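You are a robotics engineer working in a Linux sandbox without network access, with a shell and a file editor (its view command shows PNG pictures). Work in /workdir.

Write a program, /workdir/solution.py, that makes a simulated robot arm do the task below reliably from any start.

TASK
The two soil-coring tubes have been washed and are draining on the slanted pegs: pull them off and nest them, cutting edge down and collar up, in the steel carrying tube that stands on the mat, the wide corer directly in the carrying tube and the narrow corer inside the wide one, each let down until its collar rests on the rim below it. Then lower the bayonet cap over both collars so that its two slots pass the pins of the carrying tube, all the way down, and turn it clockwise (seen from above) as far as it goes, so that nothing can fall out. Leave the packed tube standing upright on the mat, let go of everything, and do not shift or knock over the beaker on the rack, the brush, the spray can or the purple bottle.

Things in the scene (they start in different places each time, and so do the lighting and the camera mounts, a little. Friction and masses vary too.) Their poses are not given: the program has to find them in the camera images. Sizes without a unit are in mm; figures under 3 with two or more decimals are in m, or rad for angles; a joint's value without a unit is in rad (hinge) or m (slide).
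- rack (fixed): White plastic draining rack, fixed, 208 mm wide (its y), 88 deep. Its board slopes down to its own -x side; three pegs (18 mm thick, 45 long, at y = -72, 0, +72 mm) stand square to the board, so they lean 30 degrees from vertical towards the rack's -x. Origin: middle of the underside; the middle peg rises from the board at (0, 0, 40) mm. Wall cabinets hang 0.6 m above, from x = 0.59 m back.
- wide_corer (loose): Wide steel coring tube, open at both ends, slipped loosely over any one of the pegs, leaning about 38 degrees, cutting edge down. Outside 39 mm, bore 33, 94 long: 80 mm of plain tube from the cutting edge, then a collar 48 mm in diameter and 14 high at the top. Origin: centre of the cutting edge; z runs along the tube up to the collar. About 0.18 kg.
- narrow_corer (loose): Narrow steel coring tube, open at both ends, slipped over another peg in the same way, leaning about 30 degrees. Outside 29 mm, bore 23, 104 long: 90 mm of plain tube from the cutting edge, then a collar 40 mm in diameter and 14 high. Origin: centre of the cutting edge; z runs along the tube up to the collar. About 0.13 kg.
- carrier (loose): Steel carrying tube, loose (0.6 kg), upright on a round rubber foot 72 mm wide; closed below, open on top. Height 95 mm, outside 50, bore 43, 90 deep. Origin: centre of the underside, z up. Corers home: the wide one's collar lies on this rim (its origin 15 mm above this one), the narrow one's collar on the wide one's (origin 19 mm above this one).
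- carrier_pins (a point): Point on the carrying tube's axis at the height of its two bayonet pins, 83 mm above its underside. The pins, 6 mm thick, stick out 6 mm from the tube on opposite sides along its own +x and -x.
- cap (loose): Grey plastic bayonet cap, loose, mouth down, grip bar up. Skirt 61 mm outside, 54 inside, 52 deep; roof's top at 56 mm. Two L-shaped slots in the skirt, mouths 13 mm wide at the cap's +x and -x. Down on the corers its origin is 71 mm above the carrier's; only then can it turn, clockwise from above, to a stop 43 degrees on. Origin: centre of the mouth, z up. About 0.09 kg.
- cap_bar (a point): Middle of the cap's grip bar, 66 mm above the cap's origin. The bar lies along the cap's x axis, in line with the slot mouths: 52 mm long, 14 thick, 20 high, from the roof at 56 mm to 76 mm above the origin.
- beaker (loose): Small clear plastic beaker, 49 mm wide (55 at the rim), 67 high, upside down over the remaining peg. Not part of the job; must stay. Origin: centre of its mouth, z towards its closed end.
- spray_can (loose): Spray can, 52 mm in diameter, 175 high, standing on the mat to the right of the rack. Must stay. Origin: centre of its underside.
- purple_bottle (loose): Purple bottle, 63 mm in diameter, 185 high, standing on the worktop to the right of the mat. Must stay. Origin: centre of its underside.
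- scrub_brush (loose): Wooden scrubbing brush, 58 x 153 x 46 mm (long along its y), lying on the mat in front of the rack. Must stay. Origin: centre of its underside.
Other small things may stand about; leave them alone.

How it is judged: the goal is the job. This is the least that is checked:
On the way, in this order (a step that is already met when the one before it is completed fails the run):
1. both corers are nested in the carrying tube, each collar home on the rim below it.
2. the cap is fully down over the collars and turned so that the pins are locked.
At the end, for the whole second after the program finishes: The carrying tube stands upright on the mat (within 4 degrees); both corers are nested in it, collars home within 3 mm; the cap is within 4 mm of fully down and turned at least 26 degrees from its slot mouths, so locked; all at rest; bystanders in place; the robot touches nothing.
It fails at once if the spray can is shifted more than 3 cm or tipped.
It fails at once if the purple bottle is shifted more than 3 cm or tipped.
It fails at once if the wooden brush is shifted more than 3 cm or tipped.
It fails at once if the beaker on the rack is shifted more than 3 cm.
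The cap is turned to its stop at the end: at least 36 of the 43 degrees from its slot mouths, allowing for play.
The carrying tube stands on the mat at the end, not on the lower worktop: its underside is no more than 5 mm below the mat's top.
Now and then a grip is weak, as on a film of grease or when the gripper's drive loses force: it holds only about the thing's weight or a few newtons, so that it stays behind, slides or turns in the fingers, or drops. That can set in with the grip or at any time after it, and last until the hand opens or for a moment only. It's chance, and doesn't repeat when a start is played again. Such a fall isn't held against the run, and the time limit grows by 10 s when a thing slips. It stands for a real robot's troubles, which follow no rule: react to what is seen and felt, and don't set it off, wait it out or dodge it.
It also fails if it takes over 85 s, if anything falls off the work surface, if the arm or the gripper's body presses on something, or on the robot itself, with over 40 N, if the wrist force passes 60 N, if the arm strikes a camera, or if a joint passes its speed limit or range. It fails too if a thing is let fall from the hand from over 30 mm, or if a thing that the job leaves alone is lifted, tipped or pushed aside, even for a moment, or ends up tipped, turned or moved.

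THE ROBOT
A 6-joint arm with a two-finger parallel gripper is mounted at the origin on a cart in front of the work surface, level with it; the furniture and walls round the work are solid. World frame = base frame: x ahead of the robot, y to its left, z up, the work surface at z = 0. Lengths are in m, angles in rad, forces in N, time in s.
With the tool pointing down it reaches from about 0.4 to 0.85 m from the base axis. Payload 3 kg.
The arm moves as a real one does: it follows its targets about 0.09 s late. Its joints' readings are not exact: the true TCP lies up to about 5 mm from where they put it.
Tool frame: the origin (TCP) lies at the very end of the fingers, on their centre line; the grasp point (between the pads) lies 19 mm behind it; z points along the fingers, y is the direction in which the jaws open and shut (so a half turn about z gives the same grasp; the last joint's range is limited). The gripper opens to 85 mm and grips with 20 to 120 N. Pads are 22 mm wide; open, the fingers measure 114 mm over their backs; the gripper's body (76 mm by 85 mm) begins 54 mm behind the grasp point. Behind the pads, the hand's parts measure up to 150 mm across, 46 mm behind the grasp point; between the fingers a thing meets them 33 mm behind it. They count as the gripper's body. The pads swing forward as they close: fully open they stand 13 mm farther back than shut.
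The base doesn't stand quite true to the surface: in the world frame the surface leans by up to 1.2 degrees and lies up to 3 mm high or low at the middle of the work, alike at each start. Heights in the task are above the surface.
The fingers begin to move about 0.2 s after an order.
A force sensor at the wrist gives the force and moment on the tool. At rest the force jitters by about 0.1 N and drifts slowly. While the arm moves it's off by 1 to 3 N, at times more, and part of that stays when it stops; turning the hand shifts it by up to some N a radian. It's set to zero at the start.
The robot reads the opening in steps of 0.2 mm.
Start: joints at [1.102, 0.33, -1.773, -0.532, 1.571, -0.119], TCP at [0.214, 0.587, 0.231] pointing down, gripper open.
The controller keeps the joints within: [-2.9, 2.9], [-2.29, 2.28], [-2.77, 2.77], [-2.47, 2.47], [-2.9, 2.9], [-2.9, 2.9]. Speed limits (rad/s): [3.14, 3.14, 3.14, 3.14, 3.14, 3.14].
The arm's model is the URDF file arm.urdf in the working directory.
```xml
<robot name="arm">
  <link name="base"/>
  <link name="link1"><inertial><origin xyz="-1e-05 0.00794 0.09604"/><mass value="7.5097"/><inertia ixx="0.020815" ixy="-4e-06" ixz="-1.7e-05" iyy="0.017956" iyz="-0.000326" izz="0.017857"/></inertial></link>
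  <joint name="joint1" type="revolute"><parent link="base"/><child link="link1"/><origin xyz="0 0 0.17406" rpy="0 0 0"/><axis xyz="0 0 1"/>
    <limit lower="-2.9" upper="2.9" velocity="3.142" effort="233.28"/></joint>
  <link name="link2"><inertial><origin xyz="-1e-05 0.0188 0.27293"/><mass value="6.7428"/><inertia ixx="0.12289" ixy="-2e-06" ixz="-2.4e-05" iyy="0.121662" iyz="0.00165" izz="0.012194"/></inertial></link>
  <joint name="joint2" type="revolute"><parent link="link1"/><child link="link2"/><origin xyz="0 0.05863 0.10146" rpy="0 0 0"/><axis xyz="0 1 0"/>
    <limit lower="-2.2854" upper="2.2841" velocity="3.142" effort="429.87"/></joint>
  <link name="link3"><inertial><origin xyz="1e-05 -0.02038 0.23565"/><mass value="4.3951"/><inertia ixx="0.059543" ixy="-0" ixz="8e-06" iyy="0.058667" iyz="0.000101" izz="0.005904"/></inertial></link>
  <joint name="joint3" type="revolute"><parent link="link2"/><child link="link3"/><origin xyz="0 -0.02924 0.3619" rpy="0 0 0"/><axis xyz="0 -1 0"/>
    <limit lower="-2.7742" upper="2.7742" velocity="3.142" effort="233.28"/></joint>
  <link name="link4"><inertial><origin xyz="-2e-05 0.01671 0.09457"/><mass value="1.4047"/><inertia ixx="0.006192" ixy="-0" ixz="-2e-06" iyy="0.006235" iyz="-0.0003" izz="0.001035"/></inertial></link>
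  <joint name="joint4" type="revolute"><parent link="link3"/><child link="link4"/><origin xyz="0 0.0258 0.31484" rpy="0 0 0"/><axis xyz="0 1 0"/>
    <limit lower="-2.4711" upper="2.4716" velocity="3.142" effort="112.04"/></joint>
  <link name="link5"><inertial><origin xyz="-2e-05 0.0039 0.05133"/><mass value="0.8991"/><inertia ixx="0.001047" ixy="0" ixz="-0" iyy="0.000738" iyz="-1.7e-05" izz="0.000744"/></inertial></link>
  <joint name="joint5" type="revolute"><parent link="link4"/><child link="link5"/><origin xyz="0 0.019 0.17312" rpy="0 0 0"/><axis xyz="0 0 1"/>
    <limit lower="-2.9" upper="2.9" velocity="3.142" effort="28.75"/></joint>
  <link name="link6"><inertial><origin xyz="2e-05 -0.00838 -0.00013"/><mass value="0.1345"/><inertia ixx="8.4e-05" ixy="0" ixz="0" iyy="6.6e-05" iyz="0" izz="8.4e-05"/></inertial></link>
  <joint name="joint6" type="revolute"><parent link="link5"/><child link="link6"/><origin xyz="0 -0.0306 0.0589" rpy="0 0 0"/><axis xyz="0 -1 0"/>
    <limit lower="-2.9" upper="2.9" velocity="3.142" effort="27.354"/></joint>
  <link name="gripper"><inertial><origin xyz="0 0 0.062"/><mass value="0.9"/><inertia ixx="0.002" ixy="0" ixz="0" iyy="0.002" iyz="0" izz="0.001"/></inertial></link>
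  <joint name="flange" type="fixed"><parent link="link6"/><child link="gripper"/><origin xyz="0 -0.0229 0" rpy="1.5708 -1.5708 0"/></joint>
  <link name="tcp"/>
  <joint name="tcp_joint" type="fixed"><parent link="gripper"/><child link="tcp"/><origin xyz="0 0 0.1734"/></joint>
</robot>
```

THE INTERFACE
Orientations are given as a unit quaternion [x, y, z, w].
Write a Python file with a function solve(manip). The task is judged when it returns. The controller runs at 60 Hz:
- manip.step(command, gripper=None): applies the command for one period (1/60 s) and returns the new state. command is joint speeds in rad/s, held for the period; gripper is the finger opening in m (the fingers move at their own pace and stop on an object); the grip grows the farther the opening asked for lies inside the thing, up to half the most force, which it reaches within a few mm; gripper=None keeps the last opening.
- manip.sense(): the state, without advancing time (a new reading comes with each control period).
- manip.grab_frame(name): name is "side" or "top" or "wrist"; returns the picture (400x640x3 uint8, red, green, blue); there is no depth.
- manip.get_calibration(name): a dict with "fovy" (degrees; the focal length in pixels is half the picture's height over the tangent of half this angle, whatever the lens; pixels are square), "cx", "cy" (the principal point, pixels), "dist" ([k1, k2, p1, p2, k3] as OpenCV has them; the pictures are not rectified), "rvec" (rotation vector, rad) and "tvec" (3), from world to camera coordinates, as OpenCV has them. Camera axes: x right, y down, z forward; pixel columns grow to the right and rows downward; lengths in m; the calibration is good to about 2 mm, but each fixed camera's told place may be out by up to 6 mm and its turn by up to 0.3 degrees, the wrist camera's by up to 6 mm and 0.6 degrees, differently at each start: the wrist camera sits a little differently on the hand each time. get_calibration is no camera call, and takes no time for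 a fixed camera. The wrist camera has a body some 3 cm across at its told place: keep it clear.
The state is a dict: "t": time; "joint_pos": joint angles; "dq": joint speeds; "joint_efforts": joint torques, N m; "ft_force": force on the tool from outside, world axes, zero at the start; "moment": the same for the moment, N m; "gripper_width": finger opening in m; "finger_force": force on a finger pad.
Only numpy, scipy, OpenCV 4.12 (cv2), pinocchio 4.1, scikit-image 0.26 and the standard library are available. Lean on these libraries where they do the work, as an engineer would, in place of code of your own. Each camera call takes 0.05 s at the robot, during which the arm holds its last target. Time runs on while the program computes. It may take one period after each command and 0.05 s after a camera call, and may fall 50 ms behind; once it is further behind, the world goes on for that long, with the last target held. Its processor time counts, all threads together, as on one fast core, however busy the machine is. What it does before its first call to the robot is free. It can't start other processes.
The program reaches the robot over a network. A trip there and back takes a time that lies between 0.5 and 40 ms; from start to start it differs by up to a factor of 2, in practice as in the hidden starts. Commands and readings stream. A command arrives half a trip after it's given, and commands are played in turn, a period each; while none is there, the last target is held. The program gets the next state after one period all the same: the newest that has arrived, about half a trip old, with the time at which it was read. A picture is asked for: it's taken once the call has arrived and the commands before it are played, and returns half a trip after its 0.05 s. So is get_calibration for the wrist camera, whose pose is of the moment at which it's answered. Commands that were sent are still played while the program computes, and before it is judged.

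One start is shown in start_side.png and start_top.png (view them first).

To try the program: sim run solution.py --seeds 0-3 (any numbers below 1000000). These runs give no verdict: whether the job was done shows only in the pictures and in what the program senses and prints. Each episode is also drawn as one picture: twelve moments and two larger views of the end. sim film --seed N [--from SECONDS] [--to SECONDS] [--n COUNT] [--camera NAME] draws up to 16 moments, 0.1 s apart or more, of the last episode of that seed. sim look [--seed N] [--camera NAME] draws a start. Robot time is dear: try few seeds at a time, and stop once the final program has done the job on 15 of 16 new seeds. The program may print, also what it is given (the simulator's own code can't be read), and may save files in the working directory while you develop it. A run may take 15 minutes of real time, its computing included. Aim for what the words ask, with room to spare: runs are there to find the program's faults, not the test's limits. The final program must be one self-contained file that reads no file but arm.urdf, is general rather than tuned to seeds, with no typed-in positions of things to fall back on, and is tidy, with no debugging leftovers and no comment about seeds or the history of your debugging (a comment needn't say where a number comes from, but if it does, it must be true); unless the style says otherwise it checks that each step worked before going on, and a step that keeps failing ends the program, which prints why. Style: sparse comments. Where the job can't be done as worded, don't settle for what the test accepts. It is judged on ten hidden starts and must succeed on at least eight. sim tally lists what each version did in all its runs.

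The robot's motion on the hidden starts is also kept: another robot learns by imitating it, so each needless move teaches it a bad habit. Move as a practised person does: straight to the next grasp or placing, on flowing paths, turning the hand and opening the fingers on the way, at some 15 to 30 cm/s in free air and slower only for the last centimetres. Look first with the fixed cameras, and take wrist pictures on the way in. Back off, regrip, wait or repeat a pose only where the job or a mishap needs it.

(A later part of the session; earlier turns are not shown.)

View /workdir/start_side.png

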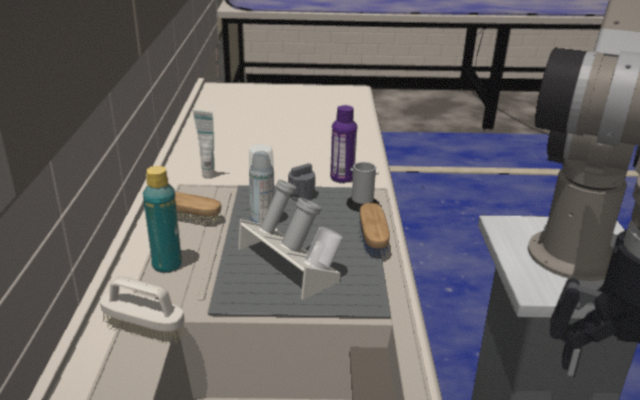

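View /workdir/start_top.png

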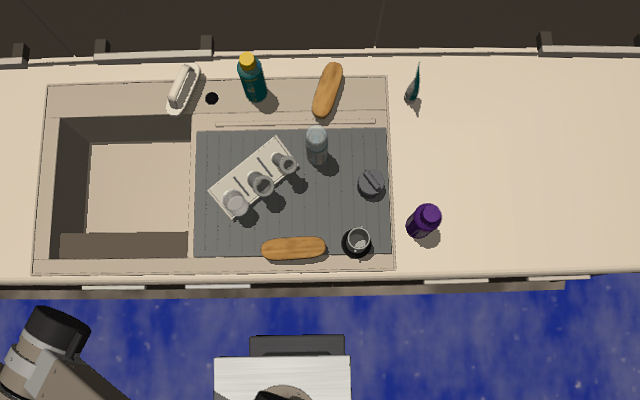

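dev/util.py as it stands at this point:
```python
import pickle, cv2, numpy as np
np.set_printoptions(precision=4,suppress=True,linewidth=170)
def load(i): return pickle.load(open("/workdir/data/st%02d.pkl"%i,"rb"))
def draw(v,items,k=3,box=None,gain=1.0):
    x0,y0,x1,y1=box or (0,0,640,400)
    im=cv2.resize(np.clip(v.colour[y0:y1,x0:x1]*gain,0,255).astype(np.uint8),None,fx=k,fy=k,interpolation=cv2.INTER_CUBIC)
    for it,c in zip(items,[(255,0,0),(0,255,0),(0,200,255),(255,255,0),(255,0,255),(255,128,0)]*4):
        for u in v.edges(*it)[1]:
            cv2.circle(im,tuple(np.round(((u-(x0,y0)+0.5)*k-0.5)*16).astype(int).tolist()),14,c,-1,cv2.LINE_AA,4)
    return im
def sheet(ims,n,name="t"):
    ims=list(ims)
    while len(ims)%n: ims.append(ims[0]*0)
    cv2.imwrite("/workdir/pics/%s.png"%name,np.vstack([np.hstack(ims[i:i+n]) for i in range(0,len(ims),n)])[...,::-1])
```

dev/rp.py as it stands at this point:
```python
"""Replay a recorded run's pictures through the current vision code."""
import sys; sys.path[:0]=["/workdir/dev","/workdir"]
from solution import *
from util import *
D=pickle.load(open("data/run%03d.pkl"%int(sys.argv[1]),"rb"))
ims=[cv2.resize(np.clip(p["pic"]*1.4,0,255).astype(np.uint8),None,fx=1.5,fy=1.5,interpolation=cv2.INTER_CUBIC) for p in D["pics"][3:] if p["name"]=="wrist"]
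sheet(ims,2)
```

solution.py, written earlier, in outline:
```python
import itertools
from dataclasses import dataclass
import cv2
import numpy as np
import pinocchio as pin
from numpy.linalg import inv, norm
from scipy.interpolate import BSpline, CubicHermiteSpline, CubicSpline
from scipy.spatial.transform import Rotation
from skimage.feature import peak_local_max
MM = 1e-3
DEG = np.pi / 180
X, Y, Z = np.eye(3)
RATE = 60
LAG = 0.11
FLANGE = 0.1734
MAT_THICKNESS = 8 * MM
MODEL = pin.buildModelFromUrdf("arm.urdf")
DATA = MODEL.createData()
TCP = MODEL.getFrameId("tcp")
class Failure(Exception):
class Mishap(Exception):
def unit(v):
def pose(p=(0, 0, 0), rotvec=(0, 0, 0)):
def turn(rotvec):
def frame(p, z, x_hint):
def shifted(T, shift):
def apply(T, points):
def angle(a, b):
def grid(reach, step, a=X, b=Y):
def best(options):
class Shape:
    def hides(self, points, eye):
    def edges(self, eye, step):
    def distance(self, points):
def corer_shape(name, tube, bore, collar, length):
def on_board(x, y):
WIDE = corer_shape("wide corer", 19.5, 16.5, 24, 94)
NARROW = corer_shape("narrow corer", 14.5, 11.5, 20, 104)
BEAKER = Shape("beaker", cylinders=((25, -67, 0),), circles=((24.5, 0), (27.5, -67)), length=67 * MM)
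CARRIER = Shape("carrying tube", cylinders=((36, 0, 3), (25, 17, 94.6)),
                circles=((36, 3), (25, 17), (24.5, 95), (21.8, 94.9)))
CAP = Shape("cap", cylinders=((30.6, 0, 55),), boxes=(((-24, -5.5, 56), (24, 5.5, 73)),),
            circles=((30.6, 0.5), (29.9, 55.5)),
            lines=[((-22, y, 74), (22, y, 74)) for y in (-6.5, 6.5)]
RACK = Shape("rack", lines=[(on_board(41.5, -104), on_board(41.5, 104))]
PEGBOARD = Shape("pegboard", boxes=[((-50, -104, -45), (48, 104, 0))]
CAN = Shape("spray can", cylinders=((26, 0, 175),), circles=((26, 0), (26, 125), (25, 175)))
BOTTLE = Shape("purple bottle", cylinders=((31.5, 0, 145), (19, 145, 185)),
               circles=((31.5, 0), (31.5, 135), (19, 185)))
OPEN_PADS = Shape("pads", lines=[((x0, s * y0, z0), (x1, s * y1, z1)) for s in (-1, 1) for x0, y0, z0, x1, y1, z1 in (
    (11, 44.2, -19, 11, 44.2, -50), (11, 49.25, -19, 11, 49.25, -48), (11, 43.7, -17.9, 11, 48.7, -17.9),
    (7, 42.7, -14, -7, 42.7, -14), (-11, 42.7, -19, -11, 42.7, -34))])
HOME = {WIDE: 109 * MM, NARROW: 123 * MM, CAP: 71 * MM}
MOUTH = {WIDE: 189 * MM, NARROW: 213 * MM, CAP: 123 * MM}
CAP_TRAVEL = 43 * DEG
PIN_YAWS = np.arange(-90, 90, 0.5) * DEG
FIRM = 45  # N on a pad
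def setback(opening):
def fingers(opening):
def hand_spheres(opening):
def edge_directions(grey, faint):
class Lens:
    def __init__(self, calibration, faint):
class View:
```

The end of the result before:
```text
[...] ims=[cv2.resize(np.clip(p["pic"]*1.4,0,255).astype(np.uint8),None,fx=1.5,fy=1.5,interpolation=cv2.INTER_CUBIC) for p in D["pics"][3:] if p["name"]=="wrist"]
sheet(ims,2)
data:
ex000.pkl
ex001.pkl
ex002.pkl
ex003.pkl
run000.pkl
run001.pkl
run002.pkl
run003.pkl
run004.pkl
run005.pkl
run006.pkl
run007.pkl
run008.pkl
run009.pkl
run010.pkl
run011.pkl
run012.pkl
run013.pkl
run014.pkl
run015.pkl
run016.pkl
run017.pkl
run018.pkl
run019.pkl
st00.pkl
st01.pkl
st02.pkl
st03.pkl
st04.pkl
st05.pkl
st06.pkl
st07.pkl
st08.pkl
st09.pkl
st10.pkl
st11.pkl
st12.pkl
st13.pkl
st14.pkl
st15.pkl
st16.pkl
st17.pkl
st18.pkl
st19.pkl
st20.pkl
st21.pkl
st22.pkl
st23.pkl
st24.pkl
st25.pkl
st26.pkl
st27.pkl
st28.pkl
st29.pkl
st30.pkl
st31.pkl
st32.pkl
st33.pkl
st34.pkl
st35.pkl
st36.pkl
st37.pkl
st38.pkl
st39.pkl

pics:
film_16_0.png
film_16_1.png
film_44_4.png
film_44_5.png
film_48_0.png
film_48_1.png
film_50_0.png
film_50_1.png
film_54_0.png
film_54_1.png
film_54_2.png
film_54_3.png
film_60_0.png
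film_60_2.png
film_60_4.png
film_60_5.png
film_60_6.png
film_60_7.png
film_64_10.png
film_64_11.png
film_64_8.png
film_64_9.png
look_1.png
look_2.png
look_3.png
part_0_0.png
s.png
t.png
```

```bash
cd /workdir && cat -n solution.py | sed -n '795,922p'
```

View /workdir/pics/film_64_8.png

View /workdir/pics/film_64_9.png

```text
   795	    def pins(self):
   796	        """The pins' direction about the carrier's axis, which is where the slot mouths must be."""
   797	        return PIN_YAWS[np.argmax(self.pin_evidence)] + self.twist
   798	
   799	    def cap_turn(self, cap):
   800	        """How far the cap is turned clockwise from where its slot mouths meet the pins."""
   801	        x = (inv(self.where[CARRIER]) @ cap)[:3, 0]
   802	        return (self.pins - np.arctan2(x[1], x[0]) + np.pi / 2) % np.pi - np.pi / 2
   803	
   804	    def is_home(self, thing):
   805	        x, y, z = apply(inv(self.where[CARRIER]), self.where[thing][:3, 3])
   806	        return np.hypot(x, y) < 8 * MM and abs(z - HOME[thing]) < 4 * MM
   807	
   808	    # ------------------------------------------------------------ planning
   809	
   810	    def room(self, hand, opening, ignore):
   811	        """The hand's least distance from the mat, the other things and the arm's limits."""
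   812	        centres, radii = hand_spheres(opening)
   813	        centres = apply(hand, centres)
   814	        things = {**self.where, PEGBOARD: peg_foot(self.where[RACK], 0)}
   815	        gaps = [centres[:, 2] - things.pop(RACK)[2, 3] + 5 * MM]
   816	        for shape, T in things.items():
   817	            if shape not in ignore:
   818	                doubt = 16 * MM if shape in (CAN, BOTTLE) else -6 * MM if shape in self.pegs else 0
   819	                gaps.append(shape.distance(apply(inv(T), centres)) - doubt)
   820	        return min((np.min(gaps, 0) - radii).min(), reach_room(hand))
   821	
   822	    def corer_seat(self, corer, grip, preferred=None):
   823	        """The corer's pose at home, turned so that the hand has room; and that room."""
   824	        if preferred is None:
   825	            # Looking across the pins, the camera sees both stand out from the tube.
   826	            preferred = np.clip(self.pins + 85 * DEG, 50 * DEG, 115 * DEG)
   827	        below = self.where[WIDE] @ pose(-HOME[WIDE] * Z) if corer is NARROW else self.where[CARRIER]
   828	        upright = frame(apply(below, HOME[corer] * Z), self.where[CARRIER][:3, 2], X)
   829	        yaws = preferred + np.array([0, 15, -15, 30, -30, 45, -45, -70, -100, -130, -160]) * DEG
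   830	        seats = [upright @ turn((yaw - facing(upright @ inv(grip))) * Z) for yaw in yaws]
   831	
   832	        def room(T):
   833	            hand = T @ inv(grip)
   834	            return min(self.room(hand, corer.width + 14 * MM, (CARRIER, WIDE, corer)), reach_room(shifted(hand, 0.13 * Z)))
   835	
   836	        return first_roomy(seats, room, 5 * MM)
   837	
   838	    def seat(self, preferred=None):
   839	        """The held thing's pose when it is home."""
   840	        if self.held is not CAP:
   841	            return self.corer_seat(self.held, self.grip, preferred)[0]
   842	        now = facing(self.arm.target)
   843	        seats = [self.where[CARRIER] @ pose(HOME[CAP] * Z, (self.pins + half) * Z) for half in (0, np.pi)]
   844	        seats.sort(key=lambda T: abs(facing(T @ inv(self.grip)) - now))
   845	        return first_roomy(seats, lambda T: min(reach_room(T @ turn(-a * DEG * Z) @ inv(self.grip)) for a in (0, 56)), 0)[0]
   846	
   847	    def plan_corer_grip(self, corer, way_out):
   848	        if corer in self.pegs:
   849	            options = itertools.product(range(-40, 61, 10), range(20, 41, 5))
   850	        else:
   851	            options = [(swing + half, tilt * sign) for swing in (0, 20, -20, 50, -50, 90) for tilt in range(20, 81, 10)
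   852	                       for half, sign in ((0, 1), (180, -1))]
   853	        options = sorted(options, key=lambda o: abs((o[0] + 90) % 180 - 90) + 3 * abs(o[1]))
   854	
   855	        def room(grip):
   856	            hand, opening = self.where[corer] @ inv(grip), corer.width + 14 * MM
   857	            space = self.room(hand, opening, (corer,))
   858	            if space > 0:
   859	                space = min(space, self.corer_seat(corer, grip)[1] + 5 * MM,
   860	                            *(self.room(T, opening, (corer,)) for T in (shifted(hand, way_out), hand @ pose(-40 * MM * Z))))
   861	            return space
   862	
   863	        grip, space = first_roomy((collar_grip(corer, swing * DEG, tilt * DEG) for swing, tilt in options), room)
   864	        print("grip", angle(grip[:3, 2], -Z) / DEG, facing(self.where[corer] @ inv(grip)) / DEG, space)
   865	        if space < -8 * MM:
   866	            raise Failure(f"there is no room to grasp the {corer.name}")
   867	        return grip
   868	
   869	    # ------------------------------------------------------------ picking up
   870	
   871	    def fly(self, way, opening, end_speed=0.0):
   872	        """Fly the empty hand over the other things to the way's last pose, setting the fingers en route."""
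   873	        arm, safe = self.arm, 0.21
   874	        here = arm.target
   875	        if here[2, 3] < safe and norm((way[0] - here)[:2, 3]) > 0.05:
   876	            away, first = (shifted(T, max(0, safe - T[2, 3]) * Z) for T in (here @ pose(-0.07 * Z), way[0]))
   877	            way = [away, *by_way_of(away, first, np.eye(4)), first, *way[1:]]
   878	        else:
   879	            way = by_way_of(here, way[0], np.eye(4)) + way
   880	        bump = arm.feels(15)
   881	
   882	        def guard():
   883	            if norm((arm.actual - here)[:3, 3]) > 0.04:
   884	                arm.opening = opening
   885	            return bump()
   886	
   887	        if not arm.move(way, end_speed=end_speed, guard=guard):
   888	            arm.halt()
   889	            raise Failure("the hand met something on its way")
   890	        arm.opening = opening
   891	
   892	    def approach(self, hand, distance, opening):
   893	        self.fly([hand @ pose(-(distance + 0.07) * Z), hand @ pose(-distance * Z)], opening, 0.05)
   894	
   895	    def grasp(self, thing, grip, width):
   896	        arm, back = self.arm, turn(np.pi * X)
   897	        hand = self.where[thing] @ inv(grip)
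   898	        if not arm.slide(hand @ back, back, ((0, 25), (8, 70), (25, 130)), 12 * MM, arm.feels(7)):
   899	            arm.halt()
   900	            raise Mishap("the fingers met something on the way in")
   901	        arm.step(ik(hand, arm.q))
   902	        arm.opening = width - 12 * MM
   903	        arm.wait(0.7, lambda: arm.state["finger_force"] > FIRM)
   904	        self.held, self.grip, self.width = thing, grip, width
   905	        if abs(arm.width - width + 2 * MM) > 4 * MM or arm.state["finger_force"] < FIRM:
   906	            raise Mishap("the fingers did not close firmly on it")
   907	
   908	    def slipped(self):
   909	        return self.arm.width < self.width - 7 * MM
   910	
   911	    def pick_corer(self, corer):
   912	        """Grasp the corer; returns the way that takes it clear."""
   913	        # A little steeper than the peg, so that the tube comes away from the side on which it rests.
   914	        pull = self.where[RACK][:3, :3] @ unit(np.array([-0.47, 0, 0.88])) if corer in self.pegs else Z
   915	        grip = self.plan_corer_grip(corer, 60 * MM * pull)
   916	        self.approach(self.where[corer] @ inv(grip), 55 * MM, corer.width + 14 * MM)
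   917	        self.see_corer(self.look()[0], corer)
   918	        self.grasp(corer, grip, corer.width)
   919	        start = self.where[corer]
   920	        clear = shifted(start, 85 * MM * pull)
   921	        return [shifted(start, 25 * MM * pull), shifted(start, 75 * MM * pull), shifted(clear, (0.26 - clear[2, 3]) * Z)]
   922
```

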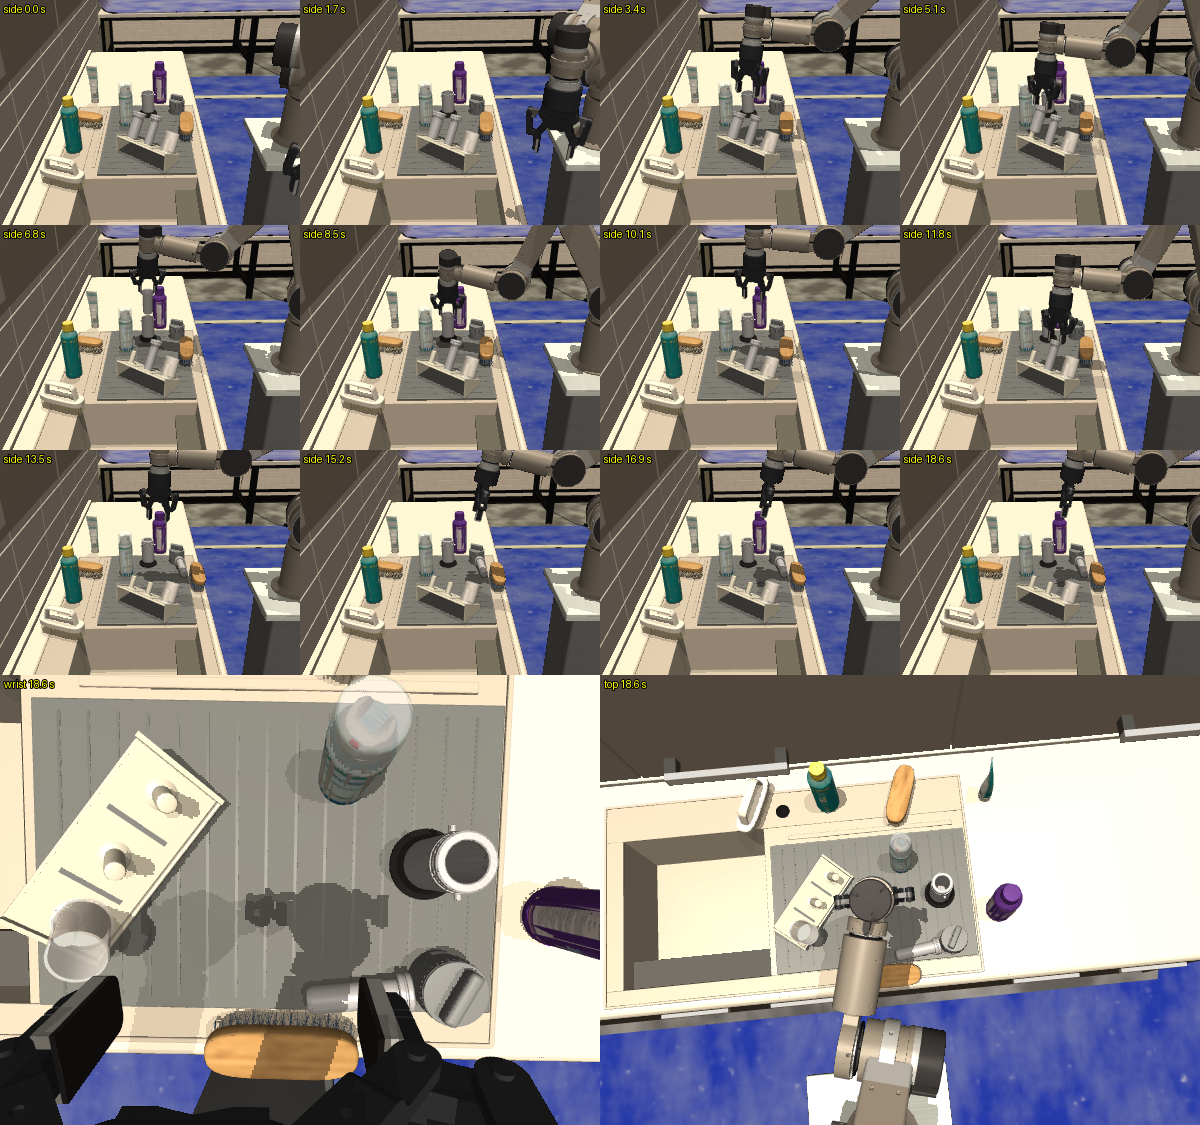

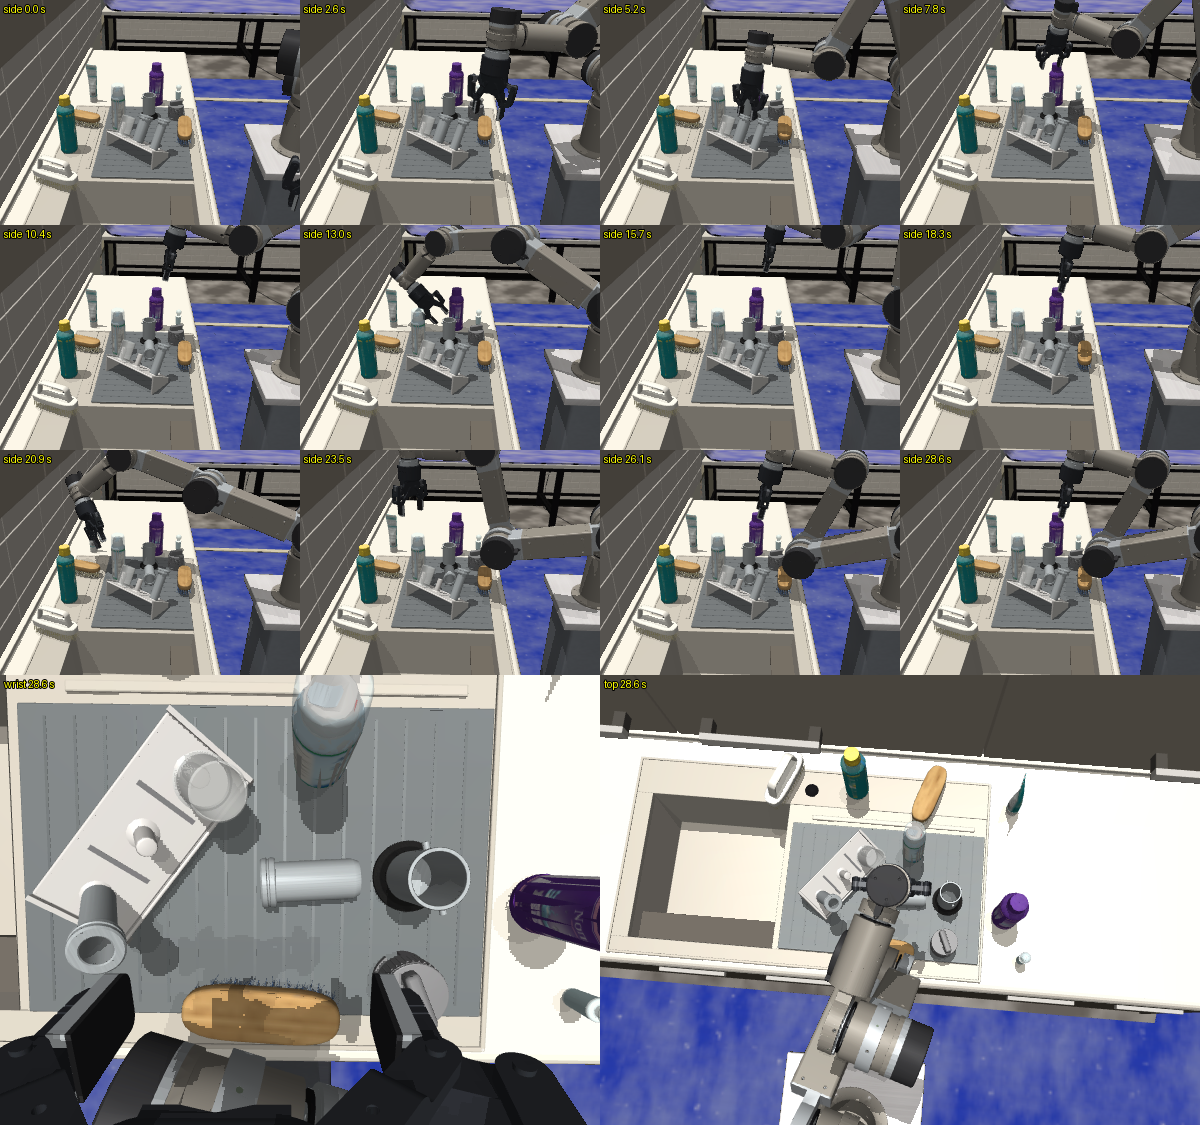

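```bash
cd /workdir && cat > dev/fc.py <<'E'
import sys; sys.path[:0]=["/workdir/dev","/workdir"]
from solution import *
from util import *
for r in (16,17):
    D=pickle.load(open("data/run%03d.pkl"%r,"rb"))
    print(r,[(i,p["name"],round(p["after"]["t"],1)) for i,p in enumerate(D["pics"])])
    for n in D["notes"]:
        if n["share"]>0.45: print(n["pic"],n["shape"],round(n["share"],2),n["T"][:3,3],n["T"][:3,2])
E
python dev/fc.py; python dev/rp.py 17
```

View /workdir/pics/t.png

```text
16 [(0, 'top', 0.1), (1, 'side', 0.2), (2, 'wrist', 0.3), (3, 'wrist', 3.6), (4, 'wrist', 6.8), (5, 'wrist', 10.8), (6, 'wrist', 14.8), (7, 'wrist', 16.6)]
3 rack 0.79 [0.5388 0.1034 0.0077] [-0.0042  0.003   1.    ]
3 wide corer 0.84 [0.564  0.0185 0.1253] [-0.3013 -0.3962  0.8674]
4 wide corer 0.82 [ 0.5381 -0.187   0.2229] [ 0.0064 -0.0061  1.    ]
4 carrying tube 0.96 [ 0.5372 -0.1927  0.0081] [0.0101 0.0005 0.9999]
5 rack 0.79 [0.5374 0.1022 0.0105] [0.0044 0.0002 1.    ]
5 narrow corer 0.83 [0.5074 0.0623 0.1366] [-0.2981 -0.3921  0.8703]
6 narrow corer 0.46 [0.6062 0.1026 0.0651] [0.5653 0.6972 0.4409]
6 narrow corer 0.53 [0.5242 0.0546 0.0279] [-0.6007 -0.7551 -0.2625]
6 narrow corer 0.46 [0.5064 0.0656 0.0784] [0.6026 0.7373 0.3055]
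6 narrow corer 0.49 [ 0.611  -0.1111  0.0083] [ 0.0047 -0.0056 -1.    ]
6 narrow corer 0.45 [ 0.5204 -0.181   0.0084] [-0.0179 -0.002  -0.9998]
7 narrow corer 0.47 [0.4361 0.1796 0.0605] [0.0114 0.9126 0.4088]
7 narrow corer 0.46 [0.5501 0.0318 0.0791] [0.6087 0.7314 0.3077]
7 narrow corer 0.69 [ 0.6467 -0.1405  0.0091] [-0.0248 -0.0096 -0.9996]
7 narrow corer 0.51 [ 0.3615 -0.0156  0.0094] [ 0.0036 -0.036  -0.9993]
17 [(0, 'top', 0.1), (1, 'side', 0.2), (2, 'wrist', 0.3), (3, 'wrist', 3.6), (4, 'wrist', 8.4), (5, 'wrist', 10.3), (6, 'wrist', 12.7), (7, 'wrist', 15.6), (8, 'wrist', 17.9), (9, 'wrist', 21.5), (10, 'wrist', 24.4), (11, 'wrist', 26.5)]
3 rack 0.81 [0.5662 0.0647 0.008 ] [-0.0097  0.0049  0.9999]
3 wide corer 0.81 [0.5346 0.0244 0.1252] [-0.3029 -0.3975  0.8662]
4 carrying tube 0.96 [ 0.5287 -0.1845  0.009 ] [ 0.0149 -0.0067  0.9999]
5 wide corer 0.59 [ 0.526  -0.2713  0.0349] [-0.0125 -0.9865  0.163 ]
5 wide corer 0.45 [ 0.507  -0.0636  0.0201] [ 0.9971  0.021  -0.0727]
5 wide corer 0.45 [ 0.5098 -0.0886  0.0299] [ 0.9997 -0.0124  0.0194]
5 wide corer 0.71 [ 0.5227 -0.1927  0.0094] [ 0.0067  0.0529 -0.9986]
5 wide corer 0.46 [0.6177 0.0115 0.008 ] [-0.0588  0.0831 -0.9948]
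5 wide corer 0.64 [ 0.5001 -0.3149  0.0101] [ 0.0391 -0.0001 -0.9992]
6 wide corer 0.67 [ 0.5276 -0.2744  0.0208] [-0.0061 -0.9856  0.1688]
7 wide corer 0.5 [ 0.4159 -0.0707  0.0215] [-0.9986  0.0383 -0.0375]
7 wide corer 0.5 [ 0.4162 -0.0879  0.0257] [-0.9992  0.0335 -0.0228]
7 wide corer 0.47 [ 0.4463 -0.1994  0.0258] [ 0.9109 -0.0039 -0.4126]
7 wide corer 0.46 [ 0.4429 -0.1506  0.0254] [ 0.9067 -0.0101 -0.4216]
7 wide corer 0.45 [ 0.3712 -0.2056  0.0946] [-0.9137 -0.006   0.4063]
7 wide corer 0.7 [ 0.5312 -0.1852  0.0091] [ 0.0247  0.0155 -0.9996]
8 wide corer 0.57 [ 0.6853 -0.0568  0.0587] [ 0.9506 -0.0416  0.3077]
8 wide corer 0.46 [ 0.6756 -0.0454  0.0868] [ 0.9463 -0.027   0.3222]
8 wide corer 0.48 [ 0.6072 -0.      0.0098] [-0.0029  0.0009 -1.    ]
10 wide corer 0.45 [ 0.5297 -0.0453  0.0277] [ 0.0226  0.998  -0.0597]
10 wide corer 0.54 [0.538  0.1576 0.0539] [0.7176 0.6739 0.1758]
10 wide corer 0.53 [ 0.7438 -0.1106  0.0098] [ 0.0254  0.0024 -0.9997]
11 wide corer 0.48 [ 0.4246 -0.0821  0.0298] [-0.9342  0.0181 -0.3562]
11 wide corer 0.51 [ 0.5048 -0.08    0.0291] [ 0.9527 -0.0037 -0.3038]
11 wide corer 0.47 [0.4312 0.0751 0.048 ] [-0.0166 -0.936  -0.3516]
11 wide corer 0.49 [ 0.5162 -0.0797  0.0595] [ 0.9687  0.024  -0.2473]
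11 wide corer 0.48 [ 0.4288 -0.1064  0.0576] [-0.9337  0.0031 -0.3579]
11 wide corer 0.51 [ 0.4302 -0.0823  0.047 ] [-0.9429  0.0236 -0.3322]
11 wide corer 0.64 [ 0.5313 -0.1977  0.0086] [ 0.0015 -0.0303 -0.9995]
11 wide corer 0.49 [ 0.6092 -0.001   0.0102] [ 0.005 -0.008 -1.   ]
```

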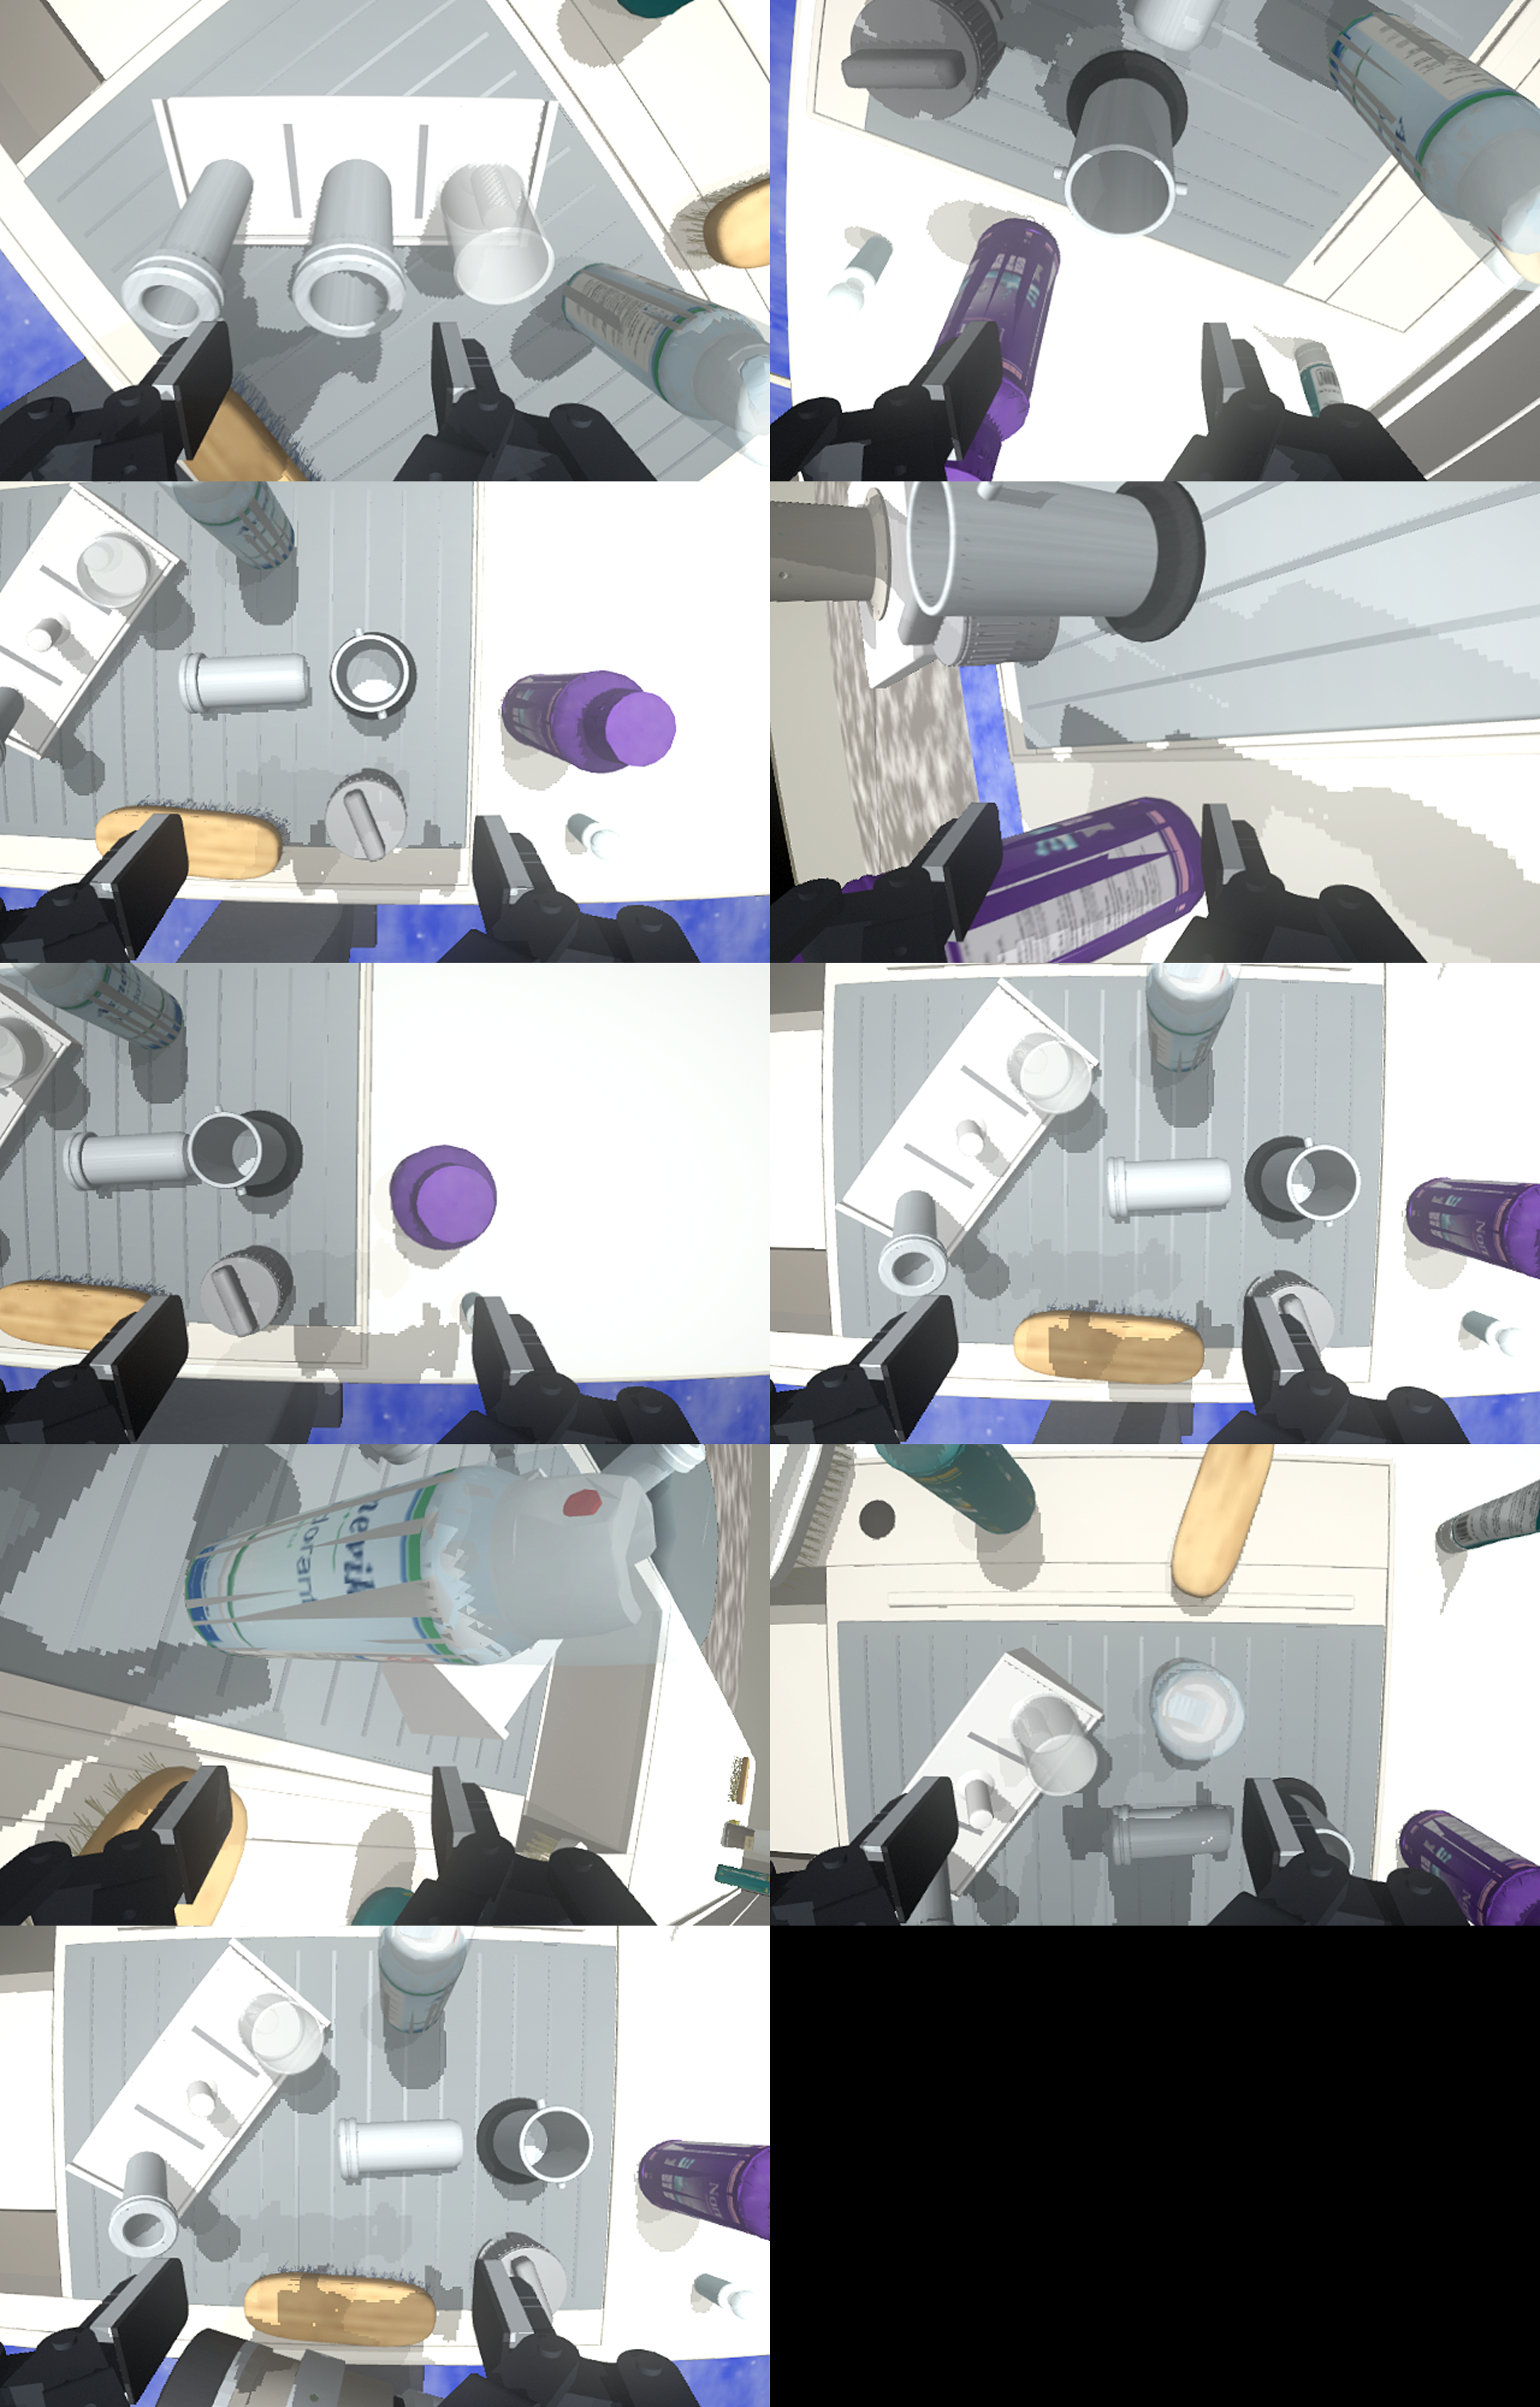

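```bash
cd /workdir && cat > dev/fc.py <<'E'
import sys; sys.path[:0]=["/workdir/dev","/workdir"]
from solution import *
from util import *
def view(D,i):
    n=[n for n in D["notes"] if n["pic"]==i][0]
    v=View(D["pics"][i]["pic"],Lens(D["cal"]["wrist"],1.2),n["camera"]); return v
D=pickle.load(open("data/run017.pkl","rb"))
ims=[]
for i in (5,7,8,10,11):
    v=view(D,i); corer=WIDE
    T=pose((0.53,-0.045,0.03))@turn(np.pi/2*Z)@turn(-87*DEG*Y)
    T=frame((0.53,-0.045,0.03),np.array([0.02,1,0.05]),Z)
    T2,s=locate([v],corer,[T],grid(15*MM,MM),spread((8,8,8),(8,8,0)))
    print(i,s,T2[:3,3],T2[:3,2],v.search(corer,T2,np.zeros((1,3))))
    u=v.project(apply(T2,-0.047*Z)).astype(int); x0,y0=np.clip(u-(70,50),0,(500,300))
    ims.append(draw(v,[(corer,T2)],5,(x0,y0,x0+140,y0+100),1.2))
    height=0.008+0.022+0.003
    poses = [pose(height * Z, yaw * DEG * Z) @ turn((3 - 90) * DEG * Y) @ pose(corer.length / 2 * Z) for yaw in range(0,360,10)]
    for P in scan(v,corer,poses,np.array([0.53,-0.1,height]),0.2,8): print("   ",apply(P,-0.047*Z),P[:3,2])
sheet(ims,2)
E
python dev/fc.py
```

View /workdir/pics/t.png

```text
5 0.5766871165644172 [ 0.526  -0.0378  0.0279] [0.0106 0.998  0.062 ] [0.5686]
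    [ 0.465 -0.085  0.033] [ 0.9835 -0.1734  0.0523]
    [ 0.5575 -0.07    0.033 ] [-0.9835 -0.1734  0.0523]
    [ 0.56  -0.095  0.033] [-0.9835 -0.1734  0.0523]
    [ 0.4025 -0.19    0.033 ] [-0.9835 -0.1734  0.0523]
    [ 0.5825 -0.0675  0.033 ] [-0.9835 -0.1734  0.0523]
    [ 0.39  -0.17   0.033] [-0.9835 -0.1734  0.0523]
    [ 0.53  -0.215  0.033] [0.     0.9986 0.0523]
    [ 0.4025 -0.17    0.033 ] [-0.9986  0.      0.0523]
7 0.6363636363636364 [ 0.5241 -0.0343  0.0281] [-0.0192  0.9951  0.0972] [0.5608]
    [ 0.4675 -0.0675  0.033 ] [ 0.9835 -0.1734  0.0523]
    [ 0.5575 -0.075   0.033 ] [-0.9835 -0.1734  0.0523]
    [ 0.3925 -0.15    0.033 ] [-0.9986  0.      0.0523]
    [ 0.3925 -0.1925  0.033 ] [-0.9986  0.      0.0523]
    [ 0.37   -0.0475  0.033 ] [ 0.9835 -0.1734  0.0523]
    [ 0.585 -0.07   0.033] [-0.9835 -0.1734  0.0523]
    [ 0.3725 -0.0225  0.033 ] [ 0.9835 -0.1734  0.0523]
    [ 0.375  -0.0025  0.033 ] [ 0.9835 -0.1734  0.0523]
8 0.49236641221374045 [ 0.52   -0.0344  0.0301] [0.0123 0.9973 0.0729] [0.5103]
    [0.5875 0.0625 0.033 ] [0.6419 0.765  0.0523]
    [ 0.4625 -0.08    0.033 ] [ 0.9986 -0.      0.0523]
    [0.5575 0.0875 0.033 ] [0.6419 0.765  0.0523]
    [0.54  0.1   0.033] [0.6419 0.765  0.0523]
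    [ 0.515  -0.0075  0.033 ] [0.6419 0.765  0.0523]
    [0.48  0.02  0.033] [0.6419 0.765  0.0523]
    [0.645 0.01  0.033] [ 0.9986 -0.      0.0523]
    [ 0.645 -0.045  0.033] [ 0.9986 -0.      0.0523]
10 0.6607773851590106 [ 0.5251 -0.0389  0.0355] [-0.0298  0.9948  0.0977] [0.5317]
    [ 0.5425 -0.19    0.033 ] [0.     0.9986 0.0523]
    [ 0.5225 -0.1225  0.033 ] [ 0.3416 -0.9384  0.0523]
    [ 0.4875 -0.105   0.033 ] [ 0.3416 -0.9384  0.0523]
    [ 0.7275 -0.18    0.033 ] [0.3416 0.9384 0.0523]
    [ 0.5225 -0.14    0.033 ] [ 0.3416 -0.9384  0.0523]
    [0.545 0.045 0.033] [0.     0.9986 0.0523]
    [ 0.5275 -0.095   0.033 ] [-0.     -0.9986  0.0523]
    [ 0.48  -0.15   0.033] [0.     0.9986 0.0523]
11 0.49063670411985016 [ 0.5229 -0.0319  0.0337] [0.011  0.9968 0.0795] [0.534]
    [0.59   0.0625 0.033 ] [0.6419 0.765  0.0523]
    [ 0.465 -0.08   0.033] [ 0.9986 -0.      0.0523]
    [0.5575 0.0875 0.033 ] [0.6419 0.765  0.0523]
    [0.5425 0.1    0.033 ] [0.6419 0.765  0.0523]
    [0.485  0.0175 0.033 ] [0.6419 0.765  0.0523]
    [ 0.515  -0.0075  0.033 ] [0.6419 0.765  0.0523]
    [0.5   0.005 0.033] [0.6419 0.765  0.0523]
    [0.3725 0.095  0.033 ] [0.6419 0.765  0.0523]
```

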